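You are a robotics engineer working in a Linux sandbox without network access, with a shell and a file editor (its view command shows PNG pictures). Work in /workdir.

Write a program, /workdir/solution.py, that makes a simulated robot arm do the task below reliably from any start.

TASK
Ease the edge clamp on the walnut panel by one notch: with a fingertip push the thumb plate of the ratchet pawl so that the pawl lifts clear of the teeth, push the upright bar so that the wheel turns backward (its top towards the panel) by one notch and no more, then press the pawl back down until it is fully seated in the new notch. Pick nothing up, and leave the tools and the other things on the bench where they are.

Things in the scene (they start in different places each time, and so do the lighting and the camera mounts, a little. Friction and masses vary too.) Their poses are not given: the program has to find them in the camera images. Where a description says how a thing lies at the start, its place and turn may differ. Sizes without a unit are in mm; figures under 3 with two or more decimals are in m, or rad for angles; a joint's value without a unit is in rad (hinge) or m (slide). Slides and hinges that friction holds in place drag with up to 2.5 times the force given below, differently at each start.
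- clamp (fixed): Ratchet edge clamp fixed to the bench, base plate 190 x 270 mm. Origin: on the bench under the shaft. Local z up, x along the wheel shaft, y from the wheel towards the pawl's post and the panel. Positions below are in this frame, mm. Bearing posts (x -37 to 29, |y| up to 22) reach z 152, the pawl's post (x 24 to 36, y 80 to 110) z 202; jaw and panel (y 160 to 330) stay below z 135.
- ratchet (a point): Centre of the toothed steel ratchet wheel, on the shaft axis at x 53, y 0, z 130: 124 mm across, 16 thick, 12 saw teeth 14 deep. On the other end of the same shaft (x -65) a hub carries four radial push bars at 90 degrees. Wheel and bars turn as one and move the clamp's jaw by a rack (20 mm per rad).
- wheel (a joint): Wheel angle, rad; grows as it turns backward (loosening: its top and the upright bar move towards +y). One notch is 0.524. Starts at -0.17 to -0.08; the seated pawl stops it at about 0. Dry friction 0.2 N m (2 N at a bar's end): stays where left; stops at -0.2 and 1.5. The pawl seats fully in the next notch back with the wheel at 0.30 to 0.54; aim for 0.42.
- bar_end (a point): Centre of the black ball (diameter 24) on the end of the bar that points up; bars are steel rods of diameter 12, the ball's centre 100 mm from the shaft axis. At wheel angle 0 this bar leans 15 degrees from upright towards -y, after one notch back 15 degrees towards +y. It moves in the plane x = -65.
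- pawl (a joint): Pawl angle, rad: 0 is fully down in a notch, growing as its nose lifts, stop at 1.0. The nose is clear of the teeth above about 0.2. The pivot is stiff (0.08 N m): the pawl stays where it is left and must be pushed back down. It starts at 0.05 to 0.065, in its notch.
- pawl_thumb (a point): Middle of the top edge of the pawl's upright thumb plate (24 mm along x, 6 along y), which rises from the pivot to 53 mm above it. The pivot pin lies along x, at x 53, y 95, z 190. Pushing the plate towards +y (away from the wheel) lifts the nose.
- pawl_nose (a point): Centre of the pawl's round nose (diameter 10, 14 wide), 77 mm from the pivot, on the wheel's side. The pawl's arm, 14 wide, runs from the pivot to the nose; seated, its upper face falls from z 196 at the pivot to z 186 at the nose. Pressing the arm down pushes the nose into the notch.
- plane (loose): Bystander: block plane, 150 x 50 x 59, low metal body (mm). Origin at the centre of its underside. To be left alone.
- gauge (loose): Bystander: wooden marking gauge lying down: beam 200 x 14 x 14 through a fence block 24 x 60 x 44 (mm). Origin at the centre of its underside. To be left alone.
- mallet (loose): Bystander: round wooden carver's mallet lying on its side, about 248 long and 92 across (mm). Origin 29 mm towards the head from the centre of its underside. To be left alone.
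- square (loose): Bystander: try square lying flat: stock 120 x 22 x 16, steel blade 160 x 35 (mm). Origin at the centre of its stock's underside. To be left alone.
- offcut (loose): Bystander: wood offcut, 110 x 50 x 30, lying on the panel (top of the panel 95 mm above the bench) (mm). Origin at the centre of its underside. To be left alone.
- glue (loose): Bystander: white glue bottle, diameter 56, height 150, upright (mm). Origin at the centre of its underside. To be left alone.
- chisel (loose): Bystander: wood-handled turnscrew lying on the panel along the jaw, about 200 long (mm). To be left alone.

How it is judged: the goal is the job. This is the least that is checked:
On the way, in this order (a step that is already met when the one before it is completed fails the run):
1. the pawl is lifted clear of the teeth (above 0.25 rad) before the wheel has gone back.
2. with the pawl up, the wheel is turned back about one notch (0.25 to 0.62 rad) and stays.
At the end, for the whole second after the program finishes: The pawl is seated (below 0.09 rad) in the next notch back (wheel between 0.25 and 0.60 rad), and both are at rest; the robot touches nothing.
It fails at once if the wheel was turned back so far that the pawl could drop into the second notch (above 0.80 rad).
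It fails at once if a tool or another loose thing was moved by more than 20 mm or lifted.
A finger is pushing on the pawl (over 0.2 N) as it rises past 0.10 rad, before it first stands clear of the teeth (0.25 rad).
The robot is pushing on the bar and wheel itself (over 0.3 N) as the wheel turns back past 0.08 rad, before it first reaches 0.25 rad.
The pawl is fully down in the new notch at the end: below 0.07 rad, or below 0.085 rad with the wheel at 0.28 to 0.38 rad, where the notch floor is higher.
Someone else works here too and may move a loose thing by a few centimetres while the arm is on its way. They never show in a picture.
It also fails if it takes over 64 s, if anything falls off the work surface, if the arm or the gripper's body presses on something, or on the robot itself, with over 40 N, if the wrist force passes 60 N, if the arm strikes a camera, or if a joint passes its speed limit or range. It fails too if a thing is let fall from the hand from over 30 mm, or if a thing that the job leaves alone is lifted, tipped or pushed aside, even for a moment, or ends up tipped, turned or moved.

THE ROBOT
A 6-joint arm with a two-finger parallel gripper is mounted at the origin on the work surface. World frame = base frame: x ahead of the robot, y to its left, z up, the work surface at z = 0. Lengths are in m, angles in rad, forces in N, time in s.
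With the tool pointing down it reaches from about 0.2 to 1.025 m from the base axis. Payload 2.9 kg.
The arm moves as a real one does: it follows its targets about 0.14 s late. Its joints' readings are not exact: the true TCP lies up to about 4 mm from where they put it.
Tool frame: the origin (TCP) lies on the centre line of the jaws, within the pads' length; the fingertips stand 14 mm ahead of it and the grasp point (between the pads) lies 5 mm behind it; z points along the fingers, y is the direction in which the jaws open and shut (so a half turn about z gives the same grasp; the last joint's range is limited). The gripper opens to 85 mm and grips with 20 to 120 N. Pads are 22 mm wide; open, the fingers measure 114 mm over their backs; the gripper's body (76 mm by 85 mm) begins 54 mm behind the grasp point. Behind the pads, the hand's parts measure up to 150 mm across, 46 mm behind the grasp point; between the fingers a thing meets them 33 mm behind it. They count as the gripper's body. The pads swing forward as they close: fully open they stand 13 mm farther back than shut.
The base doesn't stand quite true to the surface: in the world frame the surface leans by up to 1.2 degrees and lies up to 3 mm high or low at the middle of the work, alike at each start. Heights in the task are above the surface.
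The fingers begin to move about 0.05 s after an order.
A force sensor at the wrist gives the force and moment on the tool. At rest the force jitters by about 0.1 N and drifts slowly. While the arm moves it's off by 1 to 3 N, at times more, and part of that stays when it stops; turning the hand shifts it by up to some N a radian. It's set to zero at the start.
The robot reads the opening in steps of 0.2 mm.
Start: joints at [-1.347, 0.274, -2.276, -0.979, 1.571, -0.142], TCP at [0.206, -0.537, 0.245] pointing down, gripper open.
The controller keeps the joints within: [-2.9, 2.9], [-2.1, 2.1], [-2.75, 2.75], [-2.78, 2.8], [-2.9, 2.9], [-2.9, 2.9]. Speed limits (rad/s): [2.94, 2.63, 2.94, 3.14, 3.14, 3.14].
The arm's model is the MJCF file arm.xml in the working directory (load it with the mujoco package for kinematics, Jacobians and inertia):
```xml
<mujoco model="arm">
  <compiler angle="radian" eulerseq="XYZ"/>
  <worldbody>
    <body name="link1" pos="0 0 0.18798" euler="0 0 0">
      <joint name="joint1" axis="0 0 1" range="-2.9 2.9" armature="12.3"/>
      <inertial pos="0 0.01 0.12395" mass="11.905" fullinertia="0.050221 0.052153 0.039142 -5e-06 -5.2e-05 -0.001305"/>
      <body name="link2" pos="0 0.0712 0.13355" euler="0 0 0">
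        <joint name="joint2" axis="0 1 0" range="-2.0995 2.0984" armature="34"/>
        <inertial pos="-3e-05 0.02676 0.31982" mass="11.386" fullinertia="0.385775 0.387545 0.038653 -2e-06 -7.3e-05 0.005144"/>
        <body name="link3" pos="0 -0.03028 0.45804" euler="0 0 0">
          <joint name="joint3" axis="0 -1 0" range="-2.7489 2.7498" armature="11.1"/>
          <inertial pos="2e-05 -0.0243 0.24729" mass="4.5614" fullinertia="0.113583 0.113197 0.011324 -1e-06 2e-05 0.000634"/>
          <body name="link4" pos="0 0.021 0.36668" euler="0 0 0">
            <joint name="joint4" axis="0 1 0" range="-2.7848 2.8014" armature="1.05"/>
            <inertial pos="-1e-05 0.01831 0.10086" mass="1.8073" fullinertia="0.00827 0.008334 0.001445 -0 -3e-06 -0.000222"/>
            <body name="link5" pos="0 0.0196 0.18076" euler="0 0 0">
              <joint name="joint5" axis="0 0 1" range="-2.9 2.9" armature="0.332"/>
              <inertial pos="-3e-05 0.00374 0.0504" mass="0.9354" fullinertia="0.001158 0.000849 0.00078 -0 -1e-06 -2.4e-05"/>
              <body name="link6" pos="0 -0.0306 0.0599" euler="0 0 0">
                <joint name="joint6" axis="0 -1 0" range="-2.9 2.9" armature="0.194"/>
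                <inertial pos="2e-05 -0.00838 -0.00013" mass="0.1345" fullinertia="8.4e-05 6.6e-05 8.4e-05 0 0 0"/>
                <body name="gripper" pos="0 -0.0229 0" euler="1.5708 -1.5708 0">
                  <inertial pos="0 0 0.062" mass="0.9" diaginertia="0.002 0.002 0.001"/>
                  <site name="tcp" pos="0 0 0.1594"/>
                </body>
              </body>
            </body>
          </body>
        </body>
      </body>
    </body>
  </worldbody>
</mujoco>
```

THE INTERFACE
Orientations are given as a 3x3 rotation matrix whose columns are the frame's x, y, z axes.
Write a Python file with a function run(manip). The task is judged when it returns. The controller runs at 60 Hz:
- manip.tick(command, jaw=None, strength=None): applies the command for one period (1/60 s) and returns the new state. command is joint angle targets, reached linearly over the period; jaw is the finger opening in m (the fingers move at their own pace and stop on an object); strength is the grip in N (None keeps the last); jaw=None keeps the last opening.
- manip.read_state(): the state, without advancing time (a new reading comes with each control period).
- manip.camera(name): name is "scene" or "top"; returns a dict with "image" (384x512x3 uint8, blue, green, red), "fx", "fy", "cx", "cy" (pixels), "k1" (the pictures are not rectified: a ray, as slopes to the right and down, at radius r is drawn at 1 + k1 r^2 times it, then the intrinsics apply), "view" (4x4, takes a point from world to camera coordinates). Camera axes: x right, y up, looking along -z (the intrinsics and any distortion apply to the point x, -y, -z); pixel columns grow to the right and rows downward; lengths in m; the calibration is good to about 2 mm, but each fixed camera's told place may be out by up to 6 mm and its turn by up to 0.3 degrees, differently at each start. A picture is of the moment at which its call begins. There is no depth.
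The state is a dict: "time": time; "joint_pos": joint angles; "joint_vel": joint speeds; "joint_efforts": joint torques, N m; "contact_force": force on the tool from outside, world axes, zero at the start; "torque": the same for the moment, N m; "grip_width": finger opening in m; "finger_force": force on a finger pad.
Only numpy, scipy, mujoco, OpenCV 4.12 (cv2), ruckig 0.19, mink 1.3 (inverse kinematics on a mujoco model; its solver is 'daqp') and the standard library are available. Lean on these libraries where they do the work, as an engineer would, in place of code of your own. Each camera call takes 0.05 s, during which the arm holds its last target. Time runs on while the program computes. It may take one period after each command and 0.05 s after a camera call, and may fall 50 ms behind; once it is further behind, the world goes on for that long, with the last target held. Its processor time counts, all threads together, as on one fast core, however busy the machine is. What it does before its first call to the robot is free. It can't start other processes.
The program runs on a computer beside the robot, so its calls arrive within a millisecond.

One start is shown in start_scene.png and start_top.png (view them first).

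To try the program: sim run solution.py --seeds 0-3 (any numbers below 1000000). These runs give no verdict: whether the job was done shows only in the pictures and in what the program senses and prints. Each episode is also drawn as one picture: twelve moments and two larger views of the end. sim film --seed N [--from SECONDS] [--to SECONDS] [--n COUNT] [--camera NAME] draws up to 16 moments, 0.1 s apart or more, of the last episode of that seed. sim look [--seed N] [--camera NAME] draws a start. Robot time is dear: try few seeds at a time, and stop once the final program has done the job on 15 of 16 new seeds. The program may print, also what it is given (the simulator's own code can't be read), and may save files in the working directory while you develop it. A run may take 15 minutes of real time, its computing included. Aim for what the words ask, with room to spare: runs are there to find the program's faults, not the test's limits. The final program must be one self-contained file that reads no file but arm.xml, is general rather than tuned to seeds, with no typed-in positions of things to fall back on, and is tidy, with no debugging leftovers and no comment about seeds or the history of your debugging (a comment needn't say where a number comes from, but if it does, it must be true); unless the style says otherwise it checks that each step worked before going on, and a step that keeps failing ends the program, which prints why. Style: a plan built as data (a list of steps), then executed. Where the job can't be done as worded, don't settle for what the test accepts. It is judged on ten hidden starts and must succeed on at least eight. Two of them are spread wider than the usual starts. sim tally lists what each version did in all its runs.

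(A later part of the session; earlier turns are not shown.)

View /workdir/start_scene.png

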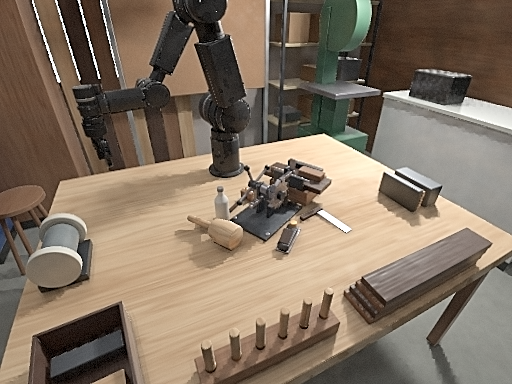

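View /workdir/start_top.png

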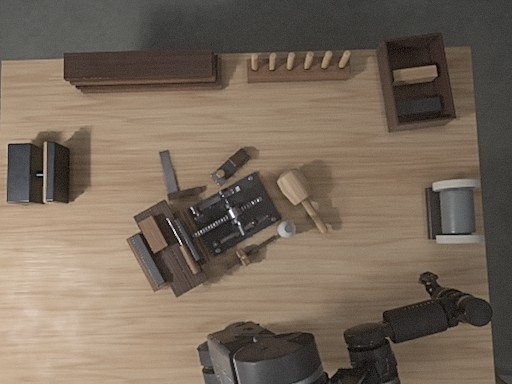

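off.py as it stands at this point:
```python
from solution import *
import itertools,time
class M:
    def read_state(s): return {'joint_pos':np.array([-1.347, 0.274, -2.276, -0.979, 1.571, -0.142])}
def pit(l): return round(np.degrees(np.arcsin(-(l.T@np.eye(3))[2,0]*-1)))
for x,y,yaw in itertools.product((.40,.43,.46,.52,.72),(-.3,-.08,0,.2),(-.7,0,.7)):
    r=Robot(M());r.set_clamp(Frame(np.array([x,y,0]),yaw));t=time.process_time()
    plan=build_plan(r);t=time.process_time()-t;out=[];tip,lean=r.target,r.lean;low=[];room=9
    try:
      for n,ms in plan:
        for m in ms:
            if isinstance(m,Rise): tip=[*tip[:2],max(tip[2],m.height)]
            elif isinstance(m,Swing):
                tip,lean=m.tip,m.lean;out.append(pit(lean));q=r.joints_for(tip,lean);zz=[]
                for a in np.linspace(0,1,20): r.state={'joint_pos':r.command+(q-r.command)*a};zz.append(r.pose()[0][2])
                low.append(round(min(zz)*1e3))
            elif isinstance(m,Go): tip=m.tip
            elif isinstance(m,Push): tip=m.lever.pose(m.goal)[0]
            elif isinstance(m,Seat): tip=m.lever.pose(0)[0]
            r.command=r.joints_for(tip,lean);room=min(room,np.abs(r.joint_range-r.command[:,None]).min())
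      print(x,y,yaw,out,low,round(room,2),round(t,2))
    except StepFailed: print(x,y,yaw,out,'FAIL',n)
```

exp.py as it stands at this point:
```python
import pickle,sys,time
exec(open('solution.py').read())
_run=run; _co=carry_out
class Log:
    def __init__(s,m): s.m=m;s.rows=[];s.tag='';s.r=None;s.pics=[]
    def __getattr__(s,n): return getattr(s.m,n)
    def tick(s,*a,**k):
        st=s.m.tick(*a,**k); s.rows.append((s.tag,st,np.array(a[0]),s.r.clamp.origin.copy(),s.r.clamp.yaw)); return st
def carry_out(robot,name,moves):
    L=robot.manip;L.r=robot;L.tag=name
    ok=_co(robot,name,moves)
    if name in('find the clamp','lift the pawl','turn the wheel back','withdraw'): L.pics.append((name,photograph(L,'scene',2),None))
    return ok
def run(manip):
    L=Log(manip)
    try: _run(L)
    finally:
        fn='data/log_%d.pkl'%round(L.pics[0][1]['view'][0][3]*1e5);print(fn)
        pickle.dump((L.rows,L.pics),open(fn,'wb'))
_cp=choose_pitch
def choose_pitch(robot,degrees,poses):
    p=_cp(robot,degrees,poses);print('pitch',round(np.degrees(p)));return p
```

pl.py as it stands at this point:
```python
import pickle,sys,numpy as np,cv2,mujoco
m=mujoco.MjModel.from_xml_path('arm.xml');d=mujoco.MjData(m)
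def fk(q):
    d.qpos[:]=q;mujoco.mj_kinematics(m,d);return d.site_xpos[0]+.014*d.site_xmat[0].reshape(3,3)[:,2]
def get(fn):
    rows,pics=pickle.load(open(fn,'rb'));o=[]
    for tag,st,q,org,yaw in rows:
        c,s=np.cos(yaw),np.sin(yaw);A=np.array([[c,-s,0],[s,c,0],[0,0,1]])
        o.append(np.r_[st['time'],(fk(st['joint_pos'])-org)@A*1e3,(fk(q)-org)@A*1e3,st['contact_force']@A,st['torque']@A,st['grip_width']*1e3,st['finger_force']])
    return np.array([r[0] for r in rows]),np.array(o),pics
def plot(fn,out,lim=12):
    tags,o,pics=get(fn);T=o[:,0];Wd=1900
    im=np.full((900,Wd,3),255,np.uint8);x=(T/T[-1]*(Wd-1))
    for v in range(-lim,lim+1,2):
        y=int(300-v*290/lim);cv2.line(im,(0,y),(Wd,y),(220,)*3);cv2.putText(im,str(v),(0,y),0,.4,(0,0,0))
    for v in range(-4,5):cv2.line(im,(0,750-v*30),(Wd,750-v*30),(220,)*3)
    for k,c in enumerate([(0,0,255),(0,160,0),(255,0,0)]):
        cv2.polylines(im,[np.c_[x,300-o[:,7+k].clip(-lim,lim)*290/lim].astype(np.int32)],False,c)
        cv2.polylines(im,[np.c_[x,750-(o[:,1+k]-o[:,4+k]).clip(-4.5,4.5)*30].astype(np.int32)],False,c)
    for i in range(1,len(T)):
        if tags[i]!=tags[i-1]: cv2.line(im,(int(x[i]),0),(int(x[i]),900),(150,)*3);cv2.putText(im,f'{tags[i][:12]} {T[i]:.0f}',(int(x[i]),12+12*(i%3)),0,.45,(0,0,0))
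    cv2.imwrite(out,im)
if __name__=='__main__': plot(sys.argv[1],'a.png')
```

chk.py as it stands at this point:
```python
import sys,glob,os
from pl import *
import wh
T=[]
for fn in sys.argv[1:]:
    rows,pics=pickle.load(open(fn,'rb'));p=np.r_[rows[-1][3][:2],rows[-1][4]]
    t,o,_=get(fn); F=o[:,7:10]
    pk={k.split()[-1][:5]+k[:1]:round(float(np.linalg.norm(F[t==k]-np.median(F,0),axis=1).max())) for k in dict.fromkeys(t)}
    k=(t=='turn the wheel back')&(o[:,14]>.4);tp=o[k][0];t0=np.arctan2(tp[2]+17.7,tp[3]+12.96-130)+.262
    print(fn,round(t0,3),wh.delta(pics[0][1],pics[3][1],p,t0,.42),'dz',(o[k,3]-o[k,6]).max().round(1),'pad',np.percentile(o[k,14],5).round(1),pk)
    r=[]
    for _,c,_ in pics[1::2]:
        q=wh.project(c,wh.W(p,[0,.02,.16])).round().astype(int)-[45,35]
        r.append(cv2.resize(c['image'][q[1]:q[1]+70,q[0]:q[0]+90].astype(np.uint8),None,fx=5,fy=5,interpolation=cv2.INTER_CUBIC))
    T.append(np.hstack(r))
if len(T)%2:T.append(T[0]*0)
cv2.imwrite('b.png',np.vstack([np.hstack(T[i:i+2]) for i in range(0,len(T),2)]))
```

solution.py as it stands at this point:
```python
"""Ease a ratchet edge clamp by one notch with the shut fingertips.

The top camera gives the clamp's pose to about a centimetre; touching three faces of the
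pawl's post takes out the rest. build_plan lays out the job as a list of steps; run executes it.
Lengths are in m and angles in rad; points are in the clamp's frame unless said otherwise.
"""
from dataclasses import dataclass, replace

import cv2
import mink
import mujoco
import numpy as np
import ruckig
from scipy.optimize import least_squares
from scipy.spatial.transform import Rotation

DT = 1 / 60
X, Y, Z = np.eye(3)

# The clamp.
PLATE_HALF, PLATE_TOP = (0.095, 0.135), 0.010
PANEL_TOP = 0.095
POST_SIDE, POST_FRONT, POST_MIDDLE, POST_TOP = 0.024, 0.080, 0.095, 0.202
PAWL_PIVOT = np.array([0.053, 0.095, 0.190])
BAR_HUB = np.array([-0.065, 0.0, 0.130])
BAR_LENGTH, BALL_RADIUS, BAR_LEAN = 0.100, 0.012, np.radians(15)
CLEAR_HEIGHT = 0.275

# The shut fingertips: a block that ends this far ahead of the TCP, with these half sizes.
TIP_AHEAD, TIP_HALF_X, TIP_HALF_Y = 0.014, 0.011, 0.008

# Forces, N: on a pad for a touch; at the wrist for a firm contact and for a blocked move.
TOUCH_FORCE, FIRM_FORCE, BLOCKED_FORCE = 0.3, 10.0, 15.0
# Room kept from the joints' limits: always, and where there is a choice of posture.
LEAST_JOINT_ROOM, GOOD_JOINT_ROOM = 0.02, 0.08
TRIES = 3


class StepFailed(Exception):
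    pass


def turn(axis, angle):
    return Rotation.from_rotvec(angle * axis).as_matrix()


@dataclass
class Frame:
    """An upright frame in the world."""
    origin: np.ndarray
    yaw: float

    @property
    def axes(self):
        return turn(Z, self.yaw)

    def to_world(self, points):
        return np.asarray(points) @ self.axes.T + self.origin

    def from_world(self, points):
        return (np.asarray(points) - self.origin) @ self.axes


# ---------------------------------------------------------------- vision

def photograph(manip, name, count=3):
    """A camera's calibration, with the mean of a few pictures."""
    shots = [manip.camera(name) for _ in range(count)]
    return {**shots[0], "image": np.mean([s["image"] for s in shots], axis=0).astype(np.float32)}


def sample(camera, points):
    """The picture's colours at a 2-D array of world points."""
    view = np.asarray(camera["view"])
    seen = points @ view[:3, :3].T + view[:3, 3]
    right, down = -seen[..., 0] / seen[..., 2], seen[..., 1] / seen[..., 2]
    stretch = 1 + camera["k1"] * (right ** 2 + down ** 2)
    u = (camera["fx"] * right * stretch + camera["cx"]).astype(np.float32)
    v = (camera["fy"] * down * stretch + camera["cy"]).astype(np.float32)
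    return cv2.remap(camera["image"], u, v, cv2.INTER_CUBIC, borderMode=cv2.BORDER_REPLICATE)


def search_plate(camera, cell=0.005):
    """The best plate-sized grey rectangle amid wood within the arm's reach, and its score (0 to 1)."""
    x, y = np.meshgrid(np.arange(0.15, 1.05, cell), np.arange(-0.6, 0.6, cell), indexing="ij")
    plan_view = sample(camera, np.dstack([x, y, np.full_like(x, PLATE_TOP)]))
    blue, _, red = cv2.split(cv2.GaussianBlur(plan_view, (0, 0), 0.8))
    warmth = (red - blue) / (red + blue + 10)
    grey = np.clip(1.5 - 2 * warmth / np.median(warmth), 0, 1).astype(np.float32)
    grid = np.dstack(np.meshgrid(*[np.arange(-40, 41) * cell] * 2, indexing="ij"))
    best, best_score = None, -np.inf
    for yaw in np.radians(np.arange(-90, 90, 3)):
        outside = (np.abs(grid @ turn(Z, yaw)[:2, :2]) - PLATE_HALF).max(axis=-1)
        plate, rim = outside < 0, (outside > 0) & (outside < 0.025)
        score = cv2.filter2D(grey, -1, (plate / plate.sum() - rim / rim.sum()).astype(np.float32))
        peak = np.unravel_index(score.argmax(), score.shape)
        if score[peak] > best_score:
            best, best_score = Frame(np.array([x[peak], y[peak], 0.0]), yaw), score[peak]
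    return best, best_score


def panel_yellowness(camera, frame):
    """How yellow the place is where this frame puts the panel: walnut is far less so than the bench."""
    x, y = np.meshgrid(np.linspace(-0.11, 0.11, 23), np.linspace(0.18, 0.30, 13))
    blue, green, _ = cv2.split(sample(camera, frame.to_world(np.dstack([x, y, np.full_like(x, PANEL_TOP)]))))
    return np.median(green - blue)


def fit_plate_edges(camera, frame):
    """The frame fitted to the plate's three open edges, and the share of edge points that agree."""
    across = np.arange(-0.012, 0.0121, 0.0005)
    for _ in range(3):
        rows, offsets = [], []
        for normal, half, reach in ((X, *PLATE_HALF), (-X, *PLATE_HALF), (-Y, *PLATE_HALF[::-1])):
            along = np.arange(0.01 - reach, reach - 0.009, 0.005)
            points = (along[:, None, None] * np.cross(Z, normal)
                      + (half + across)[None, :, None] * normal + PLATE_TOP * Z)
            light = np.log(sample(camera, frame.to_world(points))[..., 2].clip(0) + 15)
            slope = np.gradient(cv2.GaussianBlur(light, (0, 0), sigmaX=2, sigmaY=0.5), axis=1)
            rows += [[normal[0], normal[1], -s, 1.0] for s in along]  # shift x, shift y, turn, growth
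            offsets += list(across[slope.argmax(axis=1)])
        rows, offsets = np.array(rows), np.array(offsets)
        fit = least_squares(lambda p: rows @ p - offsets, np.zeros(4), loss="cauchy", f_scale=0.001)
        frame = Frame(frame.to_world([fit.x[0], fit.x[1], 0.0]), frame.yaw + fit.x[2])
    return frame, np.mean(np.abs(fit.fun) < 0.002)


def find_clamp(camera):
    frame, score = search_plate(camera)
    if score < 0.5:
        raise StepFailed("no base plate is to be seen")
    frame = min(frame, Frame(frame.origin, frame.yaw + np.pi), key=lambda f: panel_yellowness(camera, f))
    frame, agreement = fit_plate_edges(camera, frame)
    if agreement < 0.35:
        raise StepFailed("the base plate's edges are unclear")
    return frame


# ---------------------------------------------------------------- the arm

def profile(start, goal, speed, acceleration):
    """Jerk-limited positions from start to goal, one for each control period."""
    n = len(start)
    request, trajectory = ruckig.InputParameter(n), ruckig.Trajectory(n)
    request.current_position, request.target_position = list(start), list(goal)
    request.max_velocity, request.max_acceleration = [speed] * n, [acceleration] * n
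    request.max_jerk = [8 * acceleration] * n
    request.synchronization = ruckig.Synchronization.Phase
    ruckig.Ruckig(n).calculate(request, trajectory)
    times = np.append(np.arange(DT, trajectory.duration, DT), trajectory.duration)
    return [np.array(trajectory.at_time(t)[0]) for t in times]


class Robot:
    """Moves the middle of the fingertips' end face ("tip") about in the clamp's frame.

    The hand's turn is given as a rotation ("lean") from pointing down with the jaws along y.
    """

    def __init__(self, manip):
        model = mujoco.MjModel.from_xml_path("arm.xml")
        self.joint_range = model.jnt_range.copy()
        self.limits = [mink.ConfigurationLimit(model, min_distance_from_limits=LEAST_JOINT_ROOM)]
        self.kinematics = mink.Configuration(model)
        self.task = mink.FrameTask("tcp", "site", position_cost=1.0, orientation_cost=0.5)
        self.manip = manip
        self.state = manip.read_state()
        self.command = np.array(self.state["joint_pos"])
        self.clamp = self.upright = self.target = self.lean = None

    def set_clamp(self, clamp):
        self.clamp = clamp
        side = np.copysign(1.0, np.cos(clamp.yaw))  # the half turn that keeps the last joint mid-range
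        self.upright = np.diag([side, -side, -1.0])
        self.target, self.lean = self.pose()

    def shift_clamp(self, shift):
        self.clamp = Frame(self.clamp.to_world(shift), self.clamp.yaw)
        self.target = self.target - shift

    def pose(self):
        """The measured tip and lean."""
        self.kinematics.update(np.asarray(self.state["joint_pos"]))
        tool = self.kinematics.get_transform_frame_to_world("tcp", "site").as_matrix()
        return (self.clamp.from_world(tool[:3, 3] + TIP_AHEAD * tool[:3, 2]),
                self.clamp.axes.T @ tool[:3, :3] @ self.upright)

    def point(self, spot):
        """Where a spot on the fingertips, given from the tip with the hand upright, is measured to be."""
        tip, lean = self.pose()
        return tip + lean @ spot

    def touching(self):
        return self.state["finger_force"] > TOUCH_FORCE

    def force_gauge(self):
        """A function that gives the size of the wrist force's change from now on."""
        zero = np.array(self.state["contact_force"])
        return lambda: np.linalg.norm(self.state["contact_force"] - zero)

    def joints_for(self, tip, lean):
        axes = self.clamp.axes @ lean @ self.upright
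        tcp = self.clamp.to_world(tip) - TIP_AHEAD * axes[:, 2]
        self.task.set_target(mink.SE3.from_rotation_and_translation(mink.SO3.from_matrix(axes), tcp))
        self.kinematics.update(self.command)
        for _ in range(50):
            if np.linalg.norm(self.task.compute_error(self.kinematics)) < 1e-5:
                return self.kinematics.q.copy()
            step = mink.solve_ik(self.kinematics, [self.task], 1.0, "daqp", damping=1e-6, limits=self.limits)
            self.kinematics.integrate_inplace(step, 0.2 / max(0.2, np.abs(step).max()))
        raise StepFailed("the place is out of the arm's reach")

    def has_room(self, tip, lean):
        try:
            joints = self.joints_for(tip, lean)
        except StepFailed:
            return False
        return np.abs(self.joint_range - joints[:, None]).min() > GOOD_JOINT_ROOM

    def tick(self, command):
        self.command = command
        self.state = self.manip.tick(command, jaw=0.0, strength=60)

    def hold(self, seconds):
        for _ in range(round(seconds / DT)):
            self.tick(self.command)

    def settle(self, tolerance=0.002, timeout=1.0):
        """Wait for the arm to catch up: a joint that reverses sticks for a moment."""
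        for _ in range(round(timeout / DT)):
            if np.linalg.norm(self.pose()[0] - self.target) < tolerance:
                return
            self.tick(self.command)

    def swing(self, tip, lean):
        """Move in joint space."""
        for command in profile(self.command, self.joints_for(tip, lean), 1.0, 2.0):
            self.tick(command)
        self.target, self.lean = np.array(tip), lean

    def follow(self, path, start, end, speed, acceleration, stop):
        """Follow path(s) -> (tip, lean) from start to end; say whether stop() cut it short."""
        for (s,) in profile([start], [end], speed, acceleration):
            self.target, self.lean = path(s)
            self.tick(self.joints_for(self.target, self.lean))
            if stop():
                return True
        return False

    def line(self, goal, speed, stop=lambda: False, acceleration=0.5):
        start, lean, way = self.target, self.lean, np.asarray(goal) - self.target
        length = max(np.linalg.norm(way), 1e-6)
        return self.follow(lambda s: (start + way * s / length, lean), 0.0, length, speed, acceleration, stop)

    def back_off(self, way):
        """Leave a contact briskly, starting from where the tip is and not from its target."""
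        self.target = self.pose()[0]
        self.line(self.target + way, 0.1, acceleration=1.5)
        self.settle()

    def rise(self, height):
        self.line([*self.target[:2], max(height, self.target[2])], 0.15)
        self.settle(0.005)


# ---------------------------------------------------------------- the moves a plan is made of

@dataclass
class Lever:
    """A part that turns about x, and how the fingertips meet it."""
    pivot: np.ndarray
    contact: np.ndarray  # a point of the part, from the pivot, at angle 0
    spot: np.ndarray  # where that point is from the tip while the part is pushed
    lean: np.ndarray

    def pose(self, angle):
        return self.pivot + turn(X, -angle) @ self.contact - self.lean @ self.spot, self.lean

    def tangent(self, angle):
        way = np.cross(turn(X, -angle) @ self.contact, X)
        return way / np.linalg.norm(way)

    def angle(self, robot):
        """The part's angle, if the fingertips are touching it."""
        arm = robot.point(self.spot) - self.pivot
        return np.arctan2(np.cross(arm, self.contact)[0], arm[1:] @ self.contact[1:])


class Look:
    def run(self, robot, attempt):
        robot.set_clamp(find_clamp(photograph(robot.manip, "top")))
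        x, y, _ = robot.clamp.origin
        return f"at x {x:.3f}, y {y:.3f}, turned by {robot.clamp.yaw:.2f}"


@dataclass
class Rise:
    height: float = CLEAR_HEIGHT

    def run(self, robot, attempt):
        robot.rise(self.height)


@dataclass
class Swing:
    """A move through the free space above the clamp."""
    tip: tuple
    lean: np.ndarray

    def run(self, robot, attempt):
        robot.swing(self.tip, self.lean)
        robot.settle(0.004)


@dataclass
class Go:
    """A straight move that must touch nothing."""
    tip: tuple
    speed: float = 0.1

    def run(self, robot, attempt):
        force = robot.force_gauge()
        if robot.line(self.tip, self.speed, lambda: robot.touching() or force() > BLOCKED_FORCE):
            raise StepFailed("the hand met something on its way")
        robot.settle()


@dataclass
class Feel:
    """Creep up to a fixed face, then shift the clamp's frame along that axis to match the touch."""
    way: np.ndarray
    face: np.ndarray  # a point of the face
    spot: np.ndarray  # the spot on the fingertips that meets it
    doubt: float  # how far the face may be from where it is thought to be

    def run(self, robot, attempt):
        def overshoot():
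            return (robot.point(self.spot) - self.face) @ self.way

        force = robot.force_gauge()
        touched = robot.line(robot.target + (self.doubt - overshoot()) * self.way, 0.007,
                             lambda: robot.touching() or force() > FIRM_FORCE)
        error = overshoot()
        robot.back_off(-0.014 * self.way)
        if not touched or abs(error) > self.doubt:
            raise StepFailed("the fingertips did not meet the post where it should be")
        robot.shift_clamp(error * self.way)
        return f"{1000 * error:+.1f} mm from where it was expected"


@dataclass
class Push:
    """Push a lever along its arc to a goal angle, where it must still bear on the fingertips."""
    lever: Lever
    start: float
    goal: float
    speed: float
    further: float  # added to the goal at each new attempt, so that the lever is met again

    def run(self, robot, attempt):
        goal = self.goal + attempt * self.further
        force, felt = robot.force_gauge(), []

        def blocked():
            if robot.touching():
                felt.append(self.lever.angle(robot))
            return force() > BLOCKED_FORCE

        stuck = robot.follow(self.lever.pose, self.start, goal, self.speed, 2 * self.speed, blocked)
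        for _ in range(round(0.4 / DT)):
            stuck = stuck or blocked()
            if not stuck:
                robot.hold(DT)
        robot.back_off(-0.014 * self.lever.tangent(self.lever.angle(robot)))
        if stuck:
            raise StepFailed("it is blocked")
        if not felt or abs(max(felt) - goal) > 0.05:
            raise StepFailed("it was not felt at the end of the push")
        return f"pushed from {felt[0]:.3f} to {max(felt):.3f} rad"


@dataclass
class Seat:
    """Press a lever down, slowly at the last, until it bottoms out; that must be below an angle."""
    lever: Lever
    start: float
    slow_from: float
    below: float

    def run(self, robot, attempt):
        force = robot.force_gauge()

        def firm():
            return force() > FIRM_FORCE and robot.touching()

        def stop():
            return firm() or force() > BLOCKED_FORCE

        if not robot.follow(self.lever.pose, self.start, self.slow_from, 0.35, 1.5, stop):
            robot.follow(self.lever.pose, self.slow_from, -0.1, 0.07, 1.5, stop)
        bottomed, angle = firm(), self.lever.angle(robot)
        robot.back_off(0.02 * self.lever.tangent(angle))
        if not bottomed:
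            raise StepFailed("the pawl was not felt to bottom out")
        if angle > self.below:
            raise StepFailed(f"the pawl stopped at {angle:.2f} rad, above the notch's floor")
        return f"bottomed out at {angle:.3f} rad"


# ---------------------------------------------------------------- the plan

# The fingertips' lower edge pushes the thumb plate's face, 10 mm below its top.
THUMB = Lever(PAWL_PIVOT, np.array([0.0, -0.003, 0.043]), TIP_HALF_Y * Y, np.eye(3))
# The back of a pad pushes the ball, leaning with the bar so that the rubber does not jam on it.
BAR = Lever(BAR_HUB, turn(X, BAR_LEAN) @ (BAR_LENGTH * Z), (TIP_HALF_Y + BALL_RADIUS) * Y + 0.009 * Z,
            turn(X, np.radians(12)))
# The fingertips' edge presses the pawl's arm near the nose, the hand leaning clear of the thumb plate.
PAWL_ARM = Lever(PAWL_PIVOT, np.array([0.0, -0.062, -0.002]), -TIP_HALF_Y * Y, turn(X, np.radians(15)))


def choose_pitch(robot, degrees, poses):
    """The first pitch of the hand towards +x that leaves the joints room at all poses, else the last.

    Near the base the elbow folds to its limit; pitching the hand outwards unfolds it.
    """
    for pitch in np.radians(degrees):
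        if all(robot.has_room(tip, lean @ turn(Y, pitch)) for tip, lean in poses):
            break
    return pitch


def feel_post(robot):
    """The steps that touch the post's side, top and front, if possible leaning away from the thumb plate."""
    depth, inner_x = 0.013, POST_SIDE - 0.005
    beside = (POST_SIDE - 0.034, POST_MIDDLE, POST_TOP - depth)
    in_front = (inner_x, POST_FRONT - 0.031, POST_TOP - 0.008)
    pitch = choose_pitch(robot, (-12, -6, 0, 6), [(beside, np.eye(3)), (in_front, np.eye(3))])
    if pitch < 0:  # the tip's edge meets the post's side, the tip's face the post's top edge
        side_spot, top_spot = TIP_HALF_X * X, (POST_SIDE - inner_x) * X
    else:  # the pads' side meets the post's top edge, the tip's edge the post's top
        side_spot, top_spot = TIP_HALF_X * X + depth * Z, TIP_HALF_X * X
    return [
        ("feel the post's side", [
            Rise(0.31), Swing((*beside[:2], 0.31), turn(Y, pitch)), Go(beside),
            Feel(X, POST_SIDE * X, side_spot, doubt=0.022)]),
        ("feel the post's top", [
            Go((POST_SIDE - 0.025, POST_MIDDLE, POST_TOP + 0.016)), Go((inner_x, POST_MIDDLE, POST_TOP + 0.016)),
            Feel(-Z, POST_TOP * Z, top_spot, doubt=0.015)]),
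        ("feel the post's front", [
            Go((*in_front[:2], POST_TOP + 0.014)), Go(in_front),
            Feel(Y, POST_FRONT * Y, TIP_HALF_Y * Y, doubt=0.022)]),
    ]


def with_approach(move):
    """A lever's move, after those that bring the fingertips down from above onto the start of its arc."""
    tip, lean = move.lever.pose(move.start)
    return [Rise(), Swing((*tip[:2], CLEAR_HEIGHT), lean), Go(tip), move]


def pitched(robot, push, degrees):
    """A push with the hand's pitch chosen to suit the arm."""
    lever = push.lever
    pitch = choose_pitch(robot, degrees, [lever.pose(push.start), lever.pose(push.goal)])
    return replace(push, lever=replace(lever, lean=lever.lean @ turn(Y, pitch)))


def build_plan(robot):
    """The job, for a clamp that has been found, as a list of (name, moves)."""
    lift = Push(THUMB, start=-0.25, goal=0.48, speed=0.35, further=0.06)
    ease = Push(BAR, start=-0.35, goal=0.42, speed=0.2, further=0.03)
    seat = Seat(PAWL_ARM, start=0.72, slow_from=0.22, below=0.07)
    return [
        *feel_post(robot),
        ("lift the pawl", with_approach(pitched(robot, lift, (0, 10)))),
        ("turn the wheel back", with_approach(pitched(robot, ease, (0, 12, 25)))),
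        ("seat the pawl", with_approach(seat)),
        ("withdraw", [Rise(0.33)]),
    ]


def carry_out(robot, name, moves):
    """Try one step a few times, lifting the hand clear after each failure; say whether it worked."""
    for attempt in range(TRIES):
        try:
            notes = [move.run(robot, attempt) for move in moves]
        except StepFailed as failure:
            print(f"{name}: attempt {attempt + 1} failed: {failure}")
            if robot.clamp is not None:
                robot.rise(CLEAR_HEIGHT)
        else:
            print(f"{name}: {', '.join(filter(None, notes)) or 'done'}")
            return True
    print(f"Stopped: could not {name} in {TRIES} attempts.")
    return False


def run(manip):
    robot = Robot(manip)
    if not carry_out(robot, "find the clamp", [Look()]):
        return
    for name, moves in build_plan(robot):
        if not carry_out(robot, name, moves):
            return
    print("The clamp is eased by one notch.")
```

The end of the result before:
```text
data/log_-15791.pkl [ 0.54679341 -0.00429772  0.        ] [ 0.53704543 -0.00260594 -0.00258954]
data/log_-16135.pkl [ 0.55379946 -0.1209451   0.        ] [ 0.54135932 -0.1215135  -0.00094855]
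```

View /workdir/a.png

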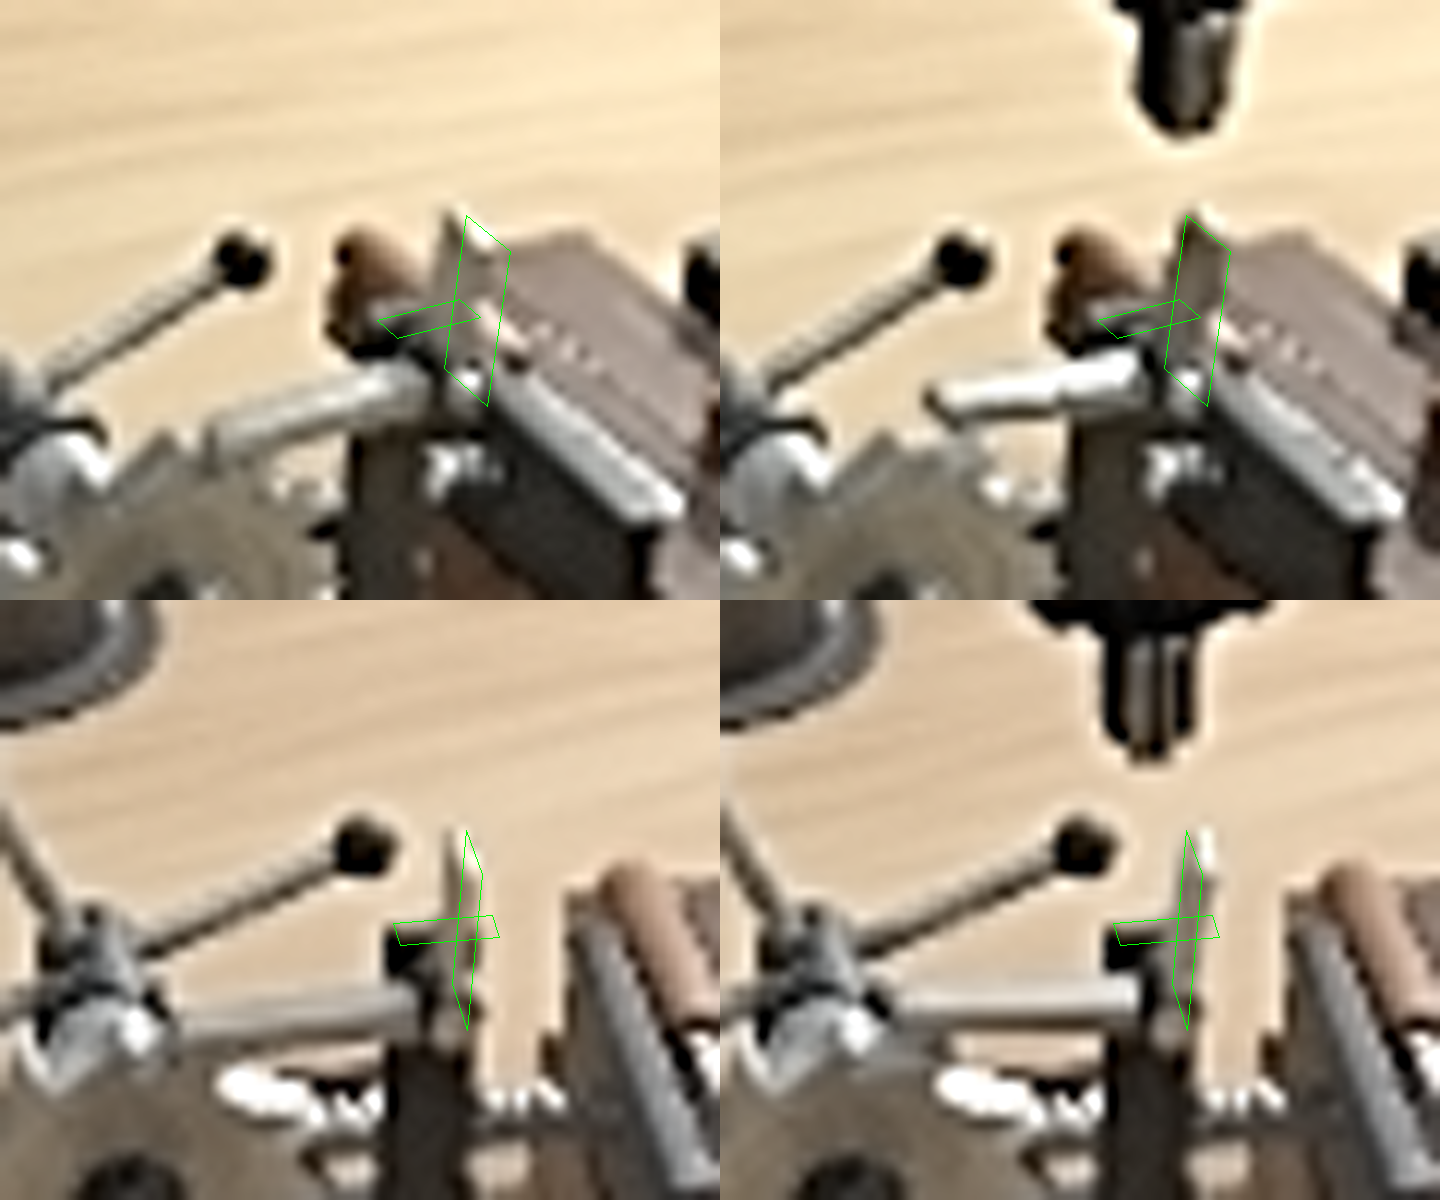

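```bash
cd /workdir; cat > map.py <<'E'
exec(open('solution.py').read())
def run(manip):
    r=Robot(manip);carry_out(r,'look',[Look()])
    for n,m in feel_post(r): carry_out(r,n,m)
    def probe(p,way,back=.007):
        p=np.array(p)/1e3
        r.line(p-way*(back+.007),.1);r.settle()
        g=r.force_gauge();r.line(p-way*back,.03)
        first=[]
        def stop():
            if r.state['finger_force']>.05 and not first: first.append(r.pose()[0]*1e3)
            return r.state['finger_force']>.6 or g()>4
        hit=r.line(p+way*.006,.008,stop)
        print(p*1e3,way,hit,(r.pose()[0]*1e3).round(1),np.round(first,1),'pad',round(r.state['finger_force'],1),'t',round(r.state['time']))
        r.back_off(-way*.014)
    if MODE==0:
        for x,d in((19,4),(19,8),(19,12),(19,17),(19,23),(14,12),(23,12)): probe([x,68,202-d],Y,.006)
        r.rise(.216)
        for x,y in((19,82),(19,95),(19,108),(14,95),(23,95)): probe([x,y,201],-Z,.005)
    else:
        r.line([-.003,.055,.195],.1);r.settle()
        for y,d in((95,5),(95,9),(95,13),(95,18),(95,24),(78,13),(85,13),(105,13),(112,13)): probe([13,y,202-d],X)
    r.rise(.3)
E
(cat map.py; echo MODE=0) > m0.py; (cat map.py; echo MODE=1) > m1.py; sim run m0.py --seeds 1012;  sim run m1.py --seeds 1012
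```

```text
seed 1012: ran (50.58 s, 0.08 s of it while the program computed)
  peaks (forces smoothed over 0.04 s; joint_speed as a share of its limit): {'wrist_N': 19.66, 'joint_speed': 0.34}
  printed:
    look: at x 0.547, y -0.004, turned by 0.04
    feel the post's side: -9.7 mm from where it was expected
    feel the post's top: +2.6 mm from where it was expected
    feel the post's front: +2.1 mm from where it was expected
    [ 19.  68. 198.] [0. 1. 0.] True [ 19.1  72.1 198.8] [[ 19.1  72.  198.8]] pad 1.0 t 20
    [ 19.  68. 194.] [0. 1. 0.] True [ 18.1  70.  193.5] [[ 18.   66.8 193.3]] pad 1.1 t 23
    [ 19.  68. 190.] [0. 1. 0.] True [ 18.3  67.2 189.4] [[ 17.9  66.9 189.2]] pad 1.0 t 25
    [ 19.  68. 185.] [0. 1. 0.] True [ 18.1  67.4 184.6] [[ 17.8  67.1 184.4]] pad 0.8 t 27
    [ 19.  68. 179.] [0. 1. 0.] True [ 18.2  66.8 178.3] [[ 17.9  66.6 178.2]] pad 0.9 t 30
    [ 14.  68. 190.] [0. 1. 0.] True [ 13.9  72.1 189.9] [[ 13.9  72.  190. ]] pad 0.8 t 33
    [ 23.  68. 190.] [0. 1. 0.] True [ 23.   65.3 190.2] [[ 23.1  65.1 190.2]] pad 0.9 t 35
    [ 19.  82. 201.] [-0. -0. -1.] True [ 19.   82.1 201.1] [[ 19.   82.1 201.2]] pad 1.4 t 38
    [ 19.  95. 201.] [-0. -0. -1.] True [ 19.1  95.2 200.9] [[ 19.1  95.2 201. ]] pad 1.8 t 40
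    [ 19. 108. 201.] [-0. -0. -1.] True [ 19.1 108.1 200.7] [[ 19.1 108.2 200.8]] pad 0.8 t 43
    [ 14.  95. 201.] [-0. -0. -1.] True [ 14.   95.1 197.7] [[ 14.   95.1 197.9]] pad 1.3 t 46
    [ 23.  95. 201.] [-0. -0. -1.] True [ 23.1  94.9 201.8] [[ 23.1  94.9 201.8]] pad 1.9 t 48
seed 1012 drawn, picture: /workdir/pics/film_71_1012.png
1 run
seed 1012: ran (46.38 s, 0.14 s of it while the program computed)
  peaks (forces smoothed over 0.04 s; joint_speed as a share of its limit): {'wrist_N': 18.27, 'joint_speed': 0.34}
  printed:
    look: at x 0.547, y -0.004, turned by 0.04
    feel the post's side: -9.7 mm from where it was expected
    feel the post's top: +2.6 mm from where it was expected
    feel the post's front: +2.1 mm from where it was expected
    [ 13.  95. 197.] [1. 0. 0.] True [ 13.5  94.9 197. ] [[ 13.5  94.9 197. ]] pad 0.7 t 21
    [ 13.  95. 193.] [1. 0. 0.] True [ 13.3  94.9 193. ] [[ 13.2  94.9 193. ]] pad 1.7 t 24
    [ 13.  95. 189.] [1. 0. 0.] True [ 13.3  94.9 189. ] [[ 13.2  94.9 189. ]] pad 2.2 t 27
    [ 13.  95. 184.] [1. 0. 0.] True [ 13.3  94.4 184. ] [[ 13.2  94.4 184. ]] pad 1.8 t 29
    [ 13.  95. 178.] [1. 0. 0.] True [ 13.2  95.1 177.7] [[ 13.1  95.1 177.7]] pad 2.1 t 32
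    [ 13.  78. 189.] [1. 0. 0.] True [ 13.3  77.2 189. ] [[ 13.2  77.2 189. ]] pad 0.9 t 35
    [ 13.  85. 189.] [1. 0. 0.] True [ 13.3  85.  189. ] [[ 13.3  85.  189.1]] pad 2.2 t 38
    [ 13. 105. 189.] [1. 0. 0.] True [ 13.3 105.2 189. ] [[ 13.2 105.2 189. ]] pad 1.2 t 40
    [ 13. 112. 189.] [1. 0. 0.] True [ 13.5 112.2 189.1] [[ 13.3 112.2 189.1]] pad 0.8 t 43
seed 1012 drawn, picture: /workdir/pics/film_72_1012.png
1 run
```

```bash
cd /workdir; python - <<'E'
s=open('solution.py').read()
def rep(a,b):
    global s
    assert s.count(a)==1,a
    s=s.replace(a,b)
rep('''touching three faces of the
pawl's post takes out the rest. build_plan lays out the job as a list of steps; run executes it.
''','''touching the pawl's post and
thumb plate takes out the rest. build_plan lays out the job as a list of steps; run executes it.
''')
rep("POST_SIDE, POST_FRONT, POST_MIDDLE, POST_TOP = 0.024, 0.080, 0.095, 0.202","POST_SIDE, POST_MIDDLE, POST_TOP = 0.024, 0.095, 0.202")
rep("PAWL_PIVOT = np.array([0.053, 0.095, 0.190])\n","PAWL_PIVOT, PAWL_AT_START = np.array([0.053, 0.095, 0.190]), 0.058\n")
rep('''# The shut fingertips: a block that ends this far ahead of the TCP, with these half sizes.
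TIP_AHEAD, TIP_HALF_X, TIP_HALF_Y = 0.014, 0.011, 0.008
''','''# The shut fingertips: a block that ends this far ahead of the TCP, with these half sizes.
TIP_AHEAD, TIP_HALF_X, TIP_HALF_Y = 0.014, 0.011, 0.008
# A finger's back stands this far from the centre line, from this height above the tip upwards.
BACK_HALF_Y, BACK_FROM = 0.0145, 0.007
''')
rep("Creep up to a fixed face,","Creep up to a face,")
rep("the fingertips did not meet the post where it should be","the fingertips did not meet the face where it should be")
rep('''# The fingertips' lower edge pushes the thumb plate's face, 10 mm below its top.
THUMB = Lever(PAWL_PIVOT, np.array([0.0, -0.003, 0.043]), TIP_HALF_Y * Y, np.eye(3))
# The back of a pad pushes the ball, leaning with the bar so that the rubber does not jam on it.
BAR = Lever(BAR_HUB, turn(X, BAR_LEAN) @ (BAR_LENGTH * Z), (TIP_HALF_Y + BALL_RADIUS) * Y + 0.009 * Z,
''','''# The lower edge of a finger's back pushes the thumb plate's face, 14 mm below its top.
THUMB = Lever(PAWL_PIVOT, np.array([0.0, -0.003, 0.039]), BACK_HALF_Y * Y + BACK_FROM * Z, np.eye(3))
# A finger's back pushes the ball, leaning the way the bar starts so that friction does not jam it.
BAR = Lever(BAR_HUB, turn(X, BAR_LEAN) @ (BAR_LENGTH * Z), (BACK_HALF_Y + BALL_RADIUS) * Y + (BACK_FROM + 0.008) * Z,
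''')
rep("post's side, top and front, if","post's side and top, if")
rep('''    in_front = (inner_x, POST_FRONT - 0.031, POST_TOP - 0.008)
    pitch = choose_pitch(robot, (-12, -6, 0, 6), [(beside, np.eye(3)), (in_front, np.eye(3))])
''','''    pitch = choose_pitch(robot, (-12, -6, 0, 6), [(beside, np.eye(3))])
''')
rep('''        ("feel the post's front", [
            Go((*in_front[:2], POST_TOP + 0.014)), Go(in_front),
            Feel(Y, POST_FRONT * Y, TIP_HALF_Y * Y, doubt=0.022)]),
''','')
i=s.index("def with_approach(");j=s.index("def carry_out(")
s=s[:i]+'''def come_down(tip, lean):
    """The moves that bring the fingertips onto a place from above."""
    return [Rise(), Swing((*tip[:2], CLEAR_HEIGHT), lean), Go(tip)]


def pitched(robot, lever, angles, degrees):
    """A lever with the hand's pitch chosen to suit the arm at these angles."""
    pitch = choose_pitch(robot, degrees, [lever.pose(angle) for angle in angles])
    return replace(lever, lean=lever.lean @ turn(Y, pitch))


def build_plan(robot):
    """The job, for a clamp that has been found, as a list of (name, moves)."""
    thumb = pitched(robot, THUMB, angles=(-0.6, 0.6), degrees=(0, 10))
    bar = pitched(robot, BAR, angles=(-0.35, 0.5), degrees=(0, 12, 25))
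    at_thumb = thumb.pose(PAWL_AT_START)[0]
    return [
        *feel_post(robot),
        ("feel the thumb plate", [
            *come_down(at_thumb - 0.023 * Y, thumb.lean),
            Feel(Y, at_thumb + thumb.lean @ thumb.spot, thumb.spot, doubt=0.022)]),
        ("lift the pawl", [
            Go(thumb.pose(-0.3)[0]),
            Push(thumb, start=-0.3, goal=0.48, speed=0.35, further=0.06)]),
        ("turn the wheel back", [
            *come_down(*bar.pose(-0.35)),
            Push(bar, start=-0.35, goal=0.42, speed=0.2, further=0.03)]),
        ("seat the pawl", [
            *come_down(*PAWL_ARM.pose(0.72)),
            Seat(PAWL_ARM, start=0.72, slow_from=0.22, below=0.07)]),
        ("withdraw", [Rise(0.33)]),
    ]


'''+s[j:]
open('solution.py','w').write(s)
s=open('chk.py').read()
rep("np.arctan2(tp[2]+17.7,tp[3]+12.96-130)","np.arctan2(tp[2]+22.8,tp[3]+20.2-130)")
open('chk.py','w').write(s)
E
python off.py | grep -c FAIL; rm data/log*; sim run exp.py --seeds 1011,1012,1010,1000 | grep -v -e pitch -e withdraw; python chk.py $(ls -tr data/log*); python pl.py data/log_-15791.pkl
```

View /workdir/b.png

View /workdir/a.png

```text
7
seed 1011: ran (41.62 s, 0.1 s of it while the program computed)
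  peaks (forces smoothed over 0.04 s; joint_speed as a share of its limit): {'wrist_N': 19.83, 'joint_speed': 0.34}
  printed:
    find the clamp: at x 0.554, y -0.121, turned by -0.28
    feel the post's side: -11.8 mm from where it was expected
    feel the post's top: +0.9 mm from where it was expected
    feel the thumb plate: -3.9 mm from where it was expected
    lift the pawl: pushed from 0.059 to 0.482 rad
    turn the wheel back: pushed from -0.159 to 0.421 rad
    seat the pawl: bottomed out at 0.046 rad
    The clamp is eased by one notch.
    data/log_-16135.pkl
seed 1012: ran (43.11 s, 0.12 s of it while the program computed)
  peaks (forces smoothed over 0.04 s; joint_speed as a share of its limit): {'wrist_N': 20.31, 'joint_speed': 0.34}
  printed:
    find the clamp: at x 0.547, y -0.004, turned by 0.04
    feel the post's side: -9.7 mm from where it was expected
    feel the post's top: +2.6 mm from where it was expected
    feel the thumb plate: +2.1 mm from where it was expected
    lift the pawl: pushed from 0.062 to 0.470 rad
    turn the wheel back: pushed from -0.122 to 0.418 rad
    seat the pawl: bottomed out at 0.039 rad
    The clamp is eased by one notch.
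    data/log_-15791.pkl
seed 1010: ran (44.52 s, 0.12 s of it while the program computed)
  peaks (forces smoothed over 0.04 s; joint_speed as a share of its limit): {'wrist_N': 28.14, 'joint_speed': 0.34}
  printed:
    find the clamp: at x 0.486, y 0.067, turned by 0.62
    feel the post's side: +4.6 mm from where it was expected
    feel the post's top: +2.8 mm from where it was expected
    feel the thumb plate: +0.7 mm from where it was expected
    lift the pawl: pushed from 0.068 to 0.475 rad
    turn the wheel back: pushed from -0.136 to 0.420 rad
    seat the pawl: bottomed out at 0.026 rad
    The clamp is eased by one notch.
    data/log_-17100.pkl
seed 1000: ran (42.7 s, 0.07 s of it while the program computed)
  peaks (forces smoothed over 0.04 s; joint_speed as a share of its limit): {'wrist_N': 20.28, 'joint_speed': 0.34}
  printed:
    find the clamp: at x 0.574, y -0.127, turned by -0.57
    feel the post's side: -7.4 mm from where it was expected
    feel the post's top: +1.1 mm from where it was expected
    feel the thumb plate: -3.5 mm from where it was expected
    lift the pawl: pushed from 0.062 to 0.480 rad
    turn the wheel back: pushed from -0.095 to 0.419 rad
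    seat the pawl: bottomed out at 0.047 rad
    The clamp is eased by one notch.
    data/log_-18800.pkl
seed 1000 drawn, picture: /workdir/pics/film_76_1000.png
seed 1010 drawn, picture: /workdir/pics/film_76_1010.png
seed 1011 drawn, picture: /workdir/pics/film_76_1011.png
seed 1012 drawn, picture: /workdir/pics/film_76_1012.png
4 run
data/log_-16135.pkl -0.159 (np.float64(0.197), array([-0.14, -1.07]), array([-6.7, -4.7])) dz 2.9 pad 0.9 {'sidef': 16, 'topf': 19, 'platef': 4, 'pawll': 7, 'backt': 5, 'pawls': 22, 'withdw': 2}
data/log_-18800.pkl -0.095 (np.float64(0.445), array([ 0.09, -0.51]), array([-2.7, -1. ])) dz 1.9 pad 0.9 {'sidef': 13, 'topf': 16, 'platef': 5, 'pawll': 6, 'backt': 4, 'pawls': 23, 'withdw': 2}
data/log_-15791.pkl -0.122 (np.float64(0.44), array([-0. , -0.1]), array([-2.1, -0.6])) dz 1.9 pad 1.0 {'sidef': 13, 'topf': 19, 'platef': 5, 'pawll': 6, 'backt': 4, 'pawls': 23, 'withdw': 2}
data/log_-17100.pkl -0.136 (np.float64(0.43), array([0.01, 0.02]), array([-0.8,  0.3])) dz 0.3 pad 0.8 {'sidef': 21, 'topf': 30, 'platef': 2, 'pawll': 4, 'backt': 4, 'pawls': 26, 'withdw': 2}
```

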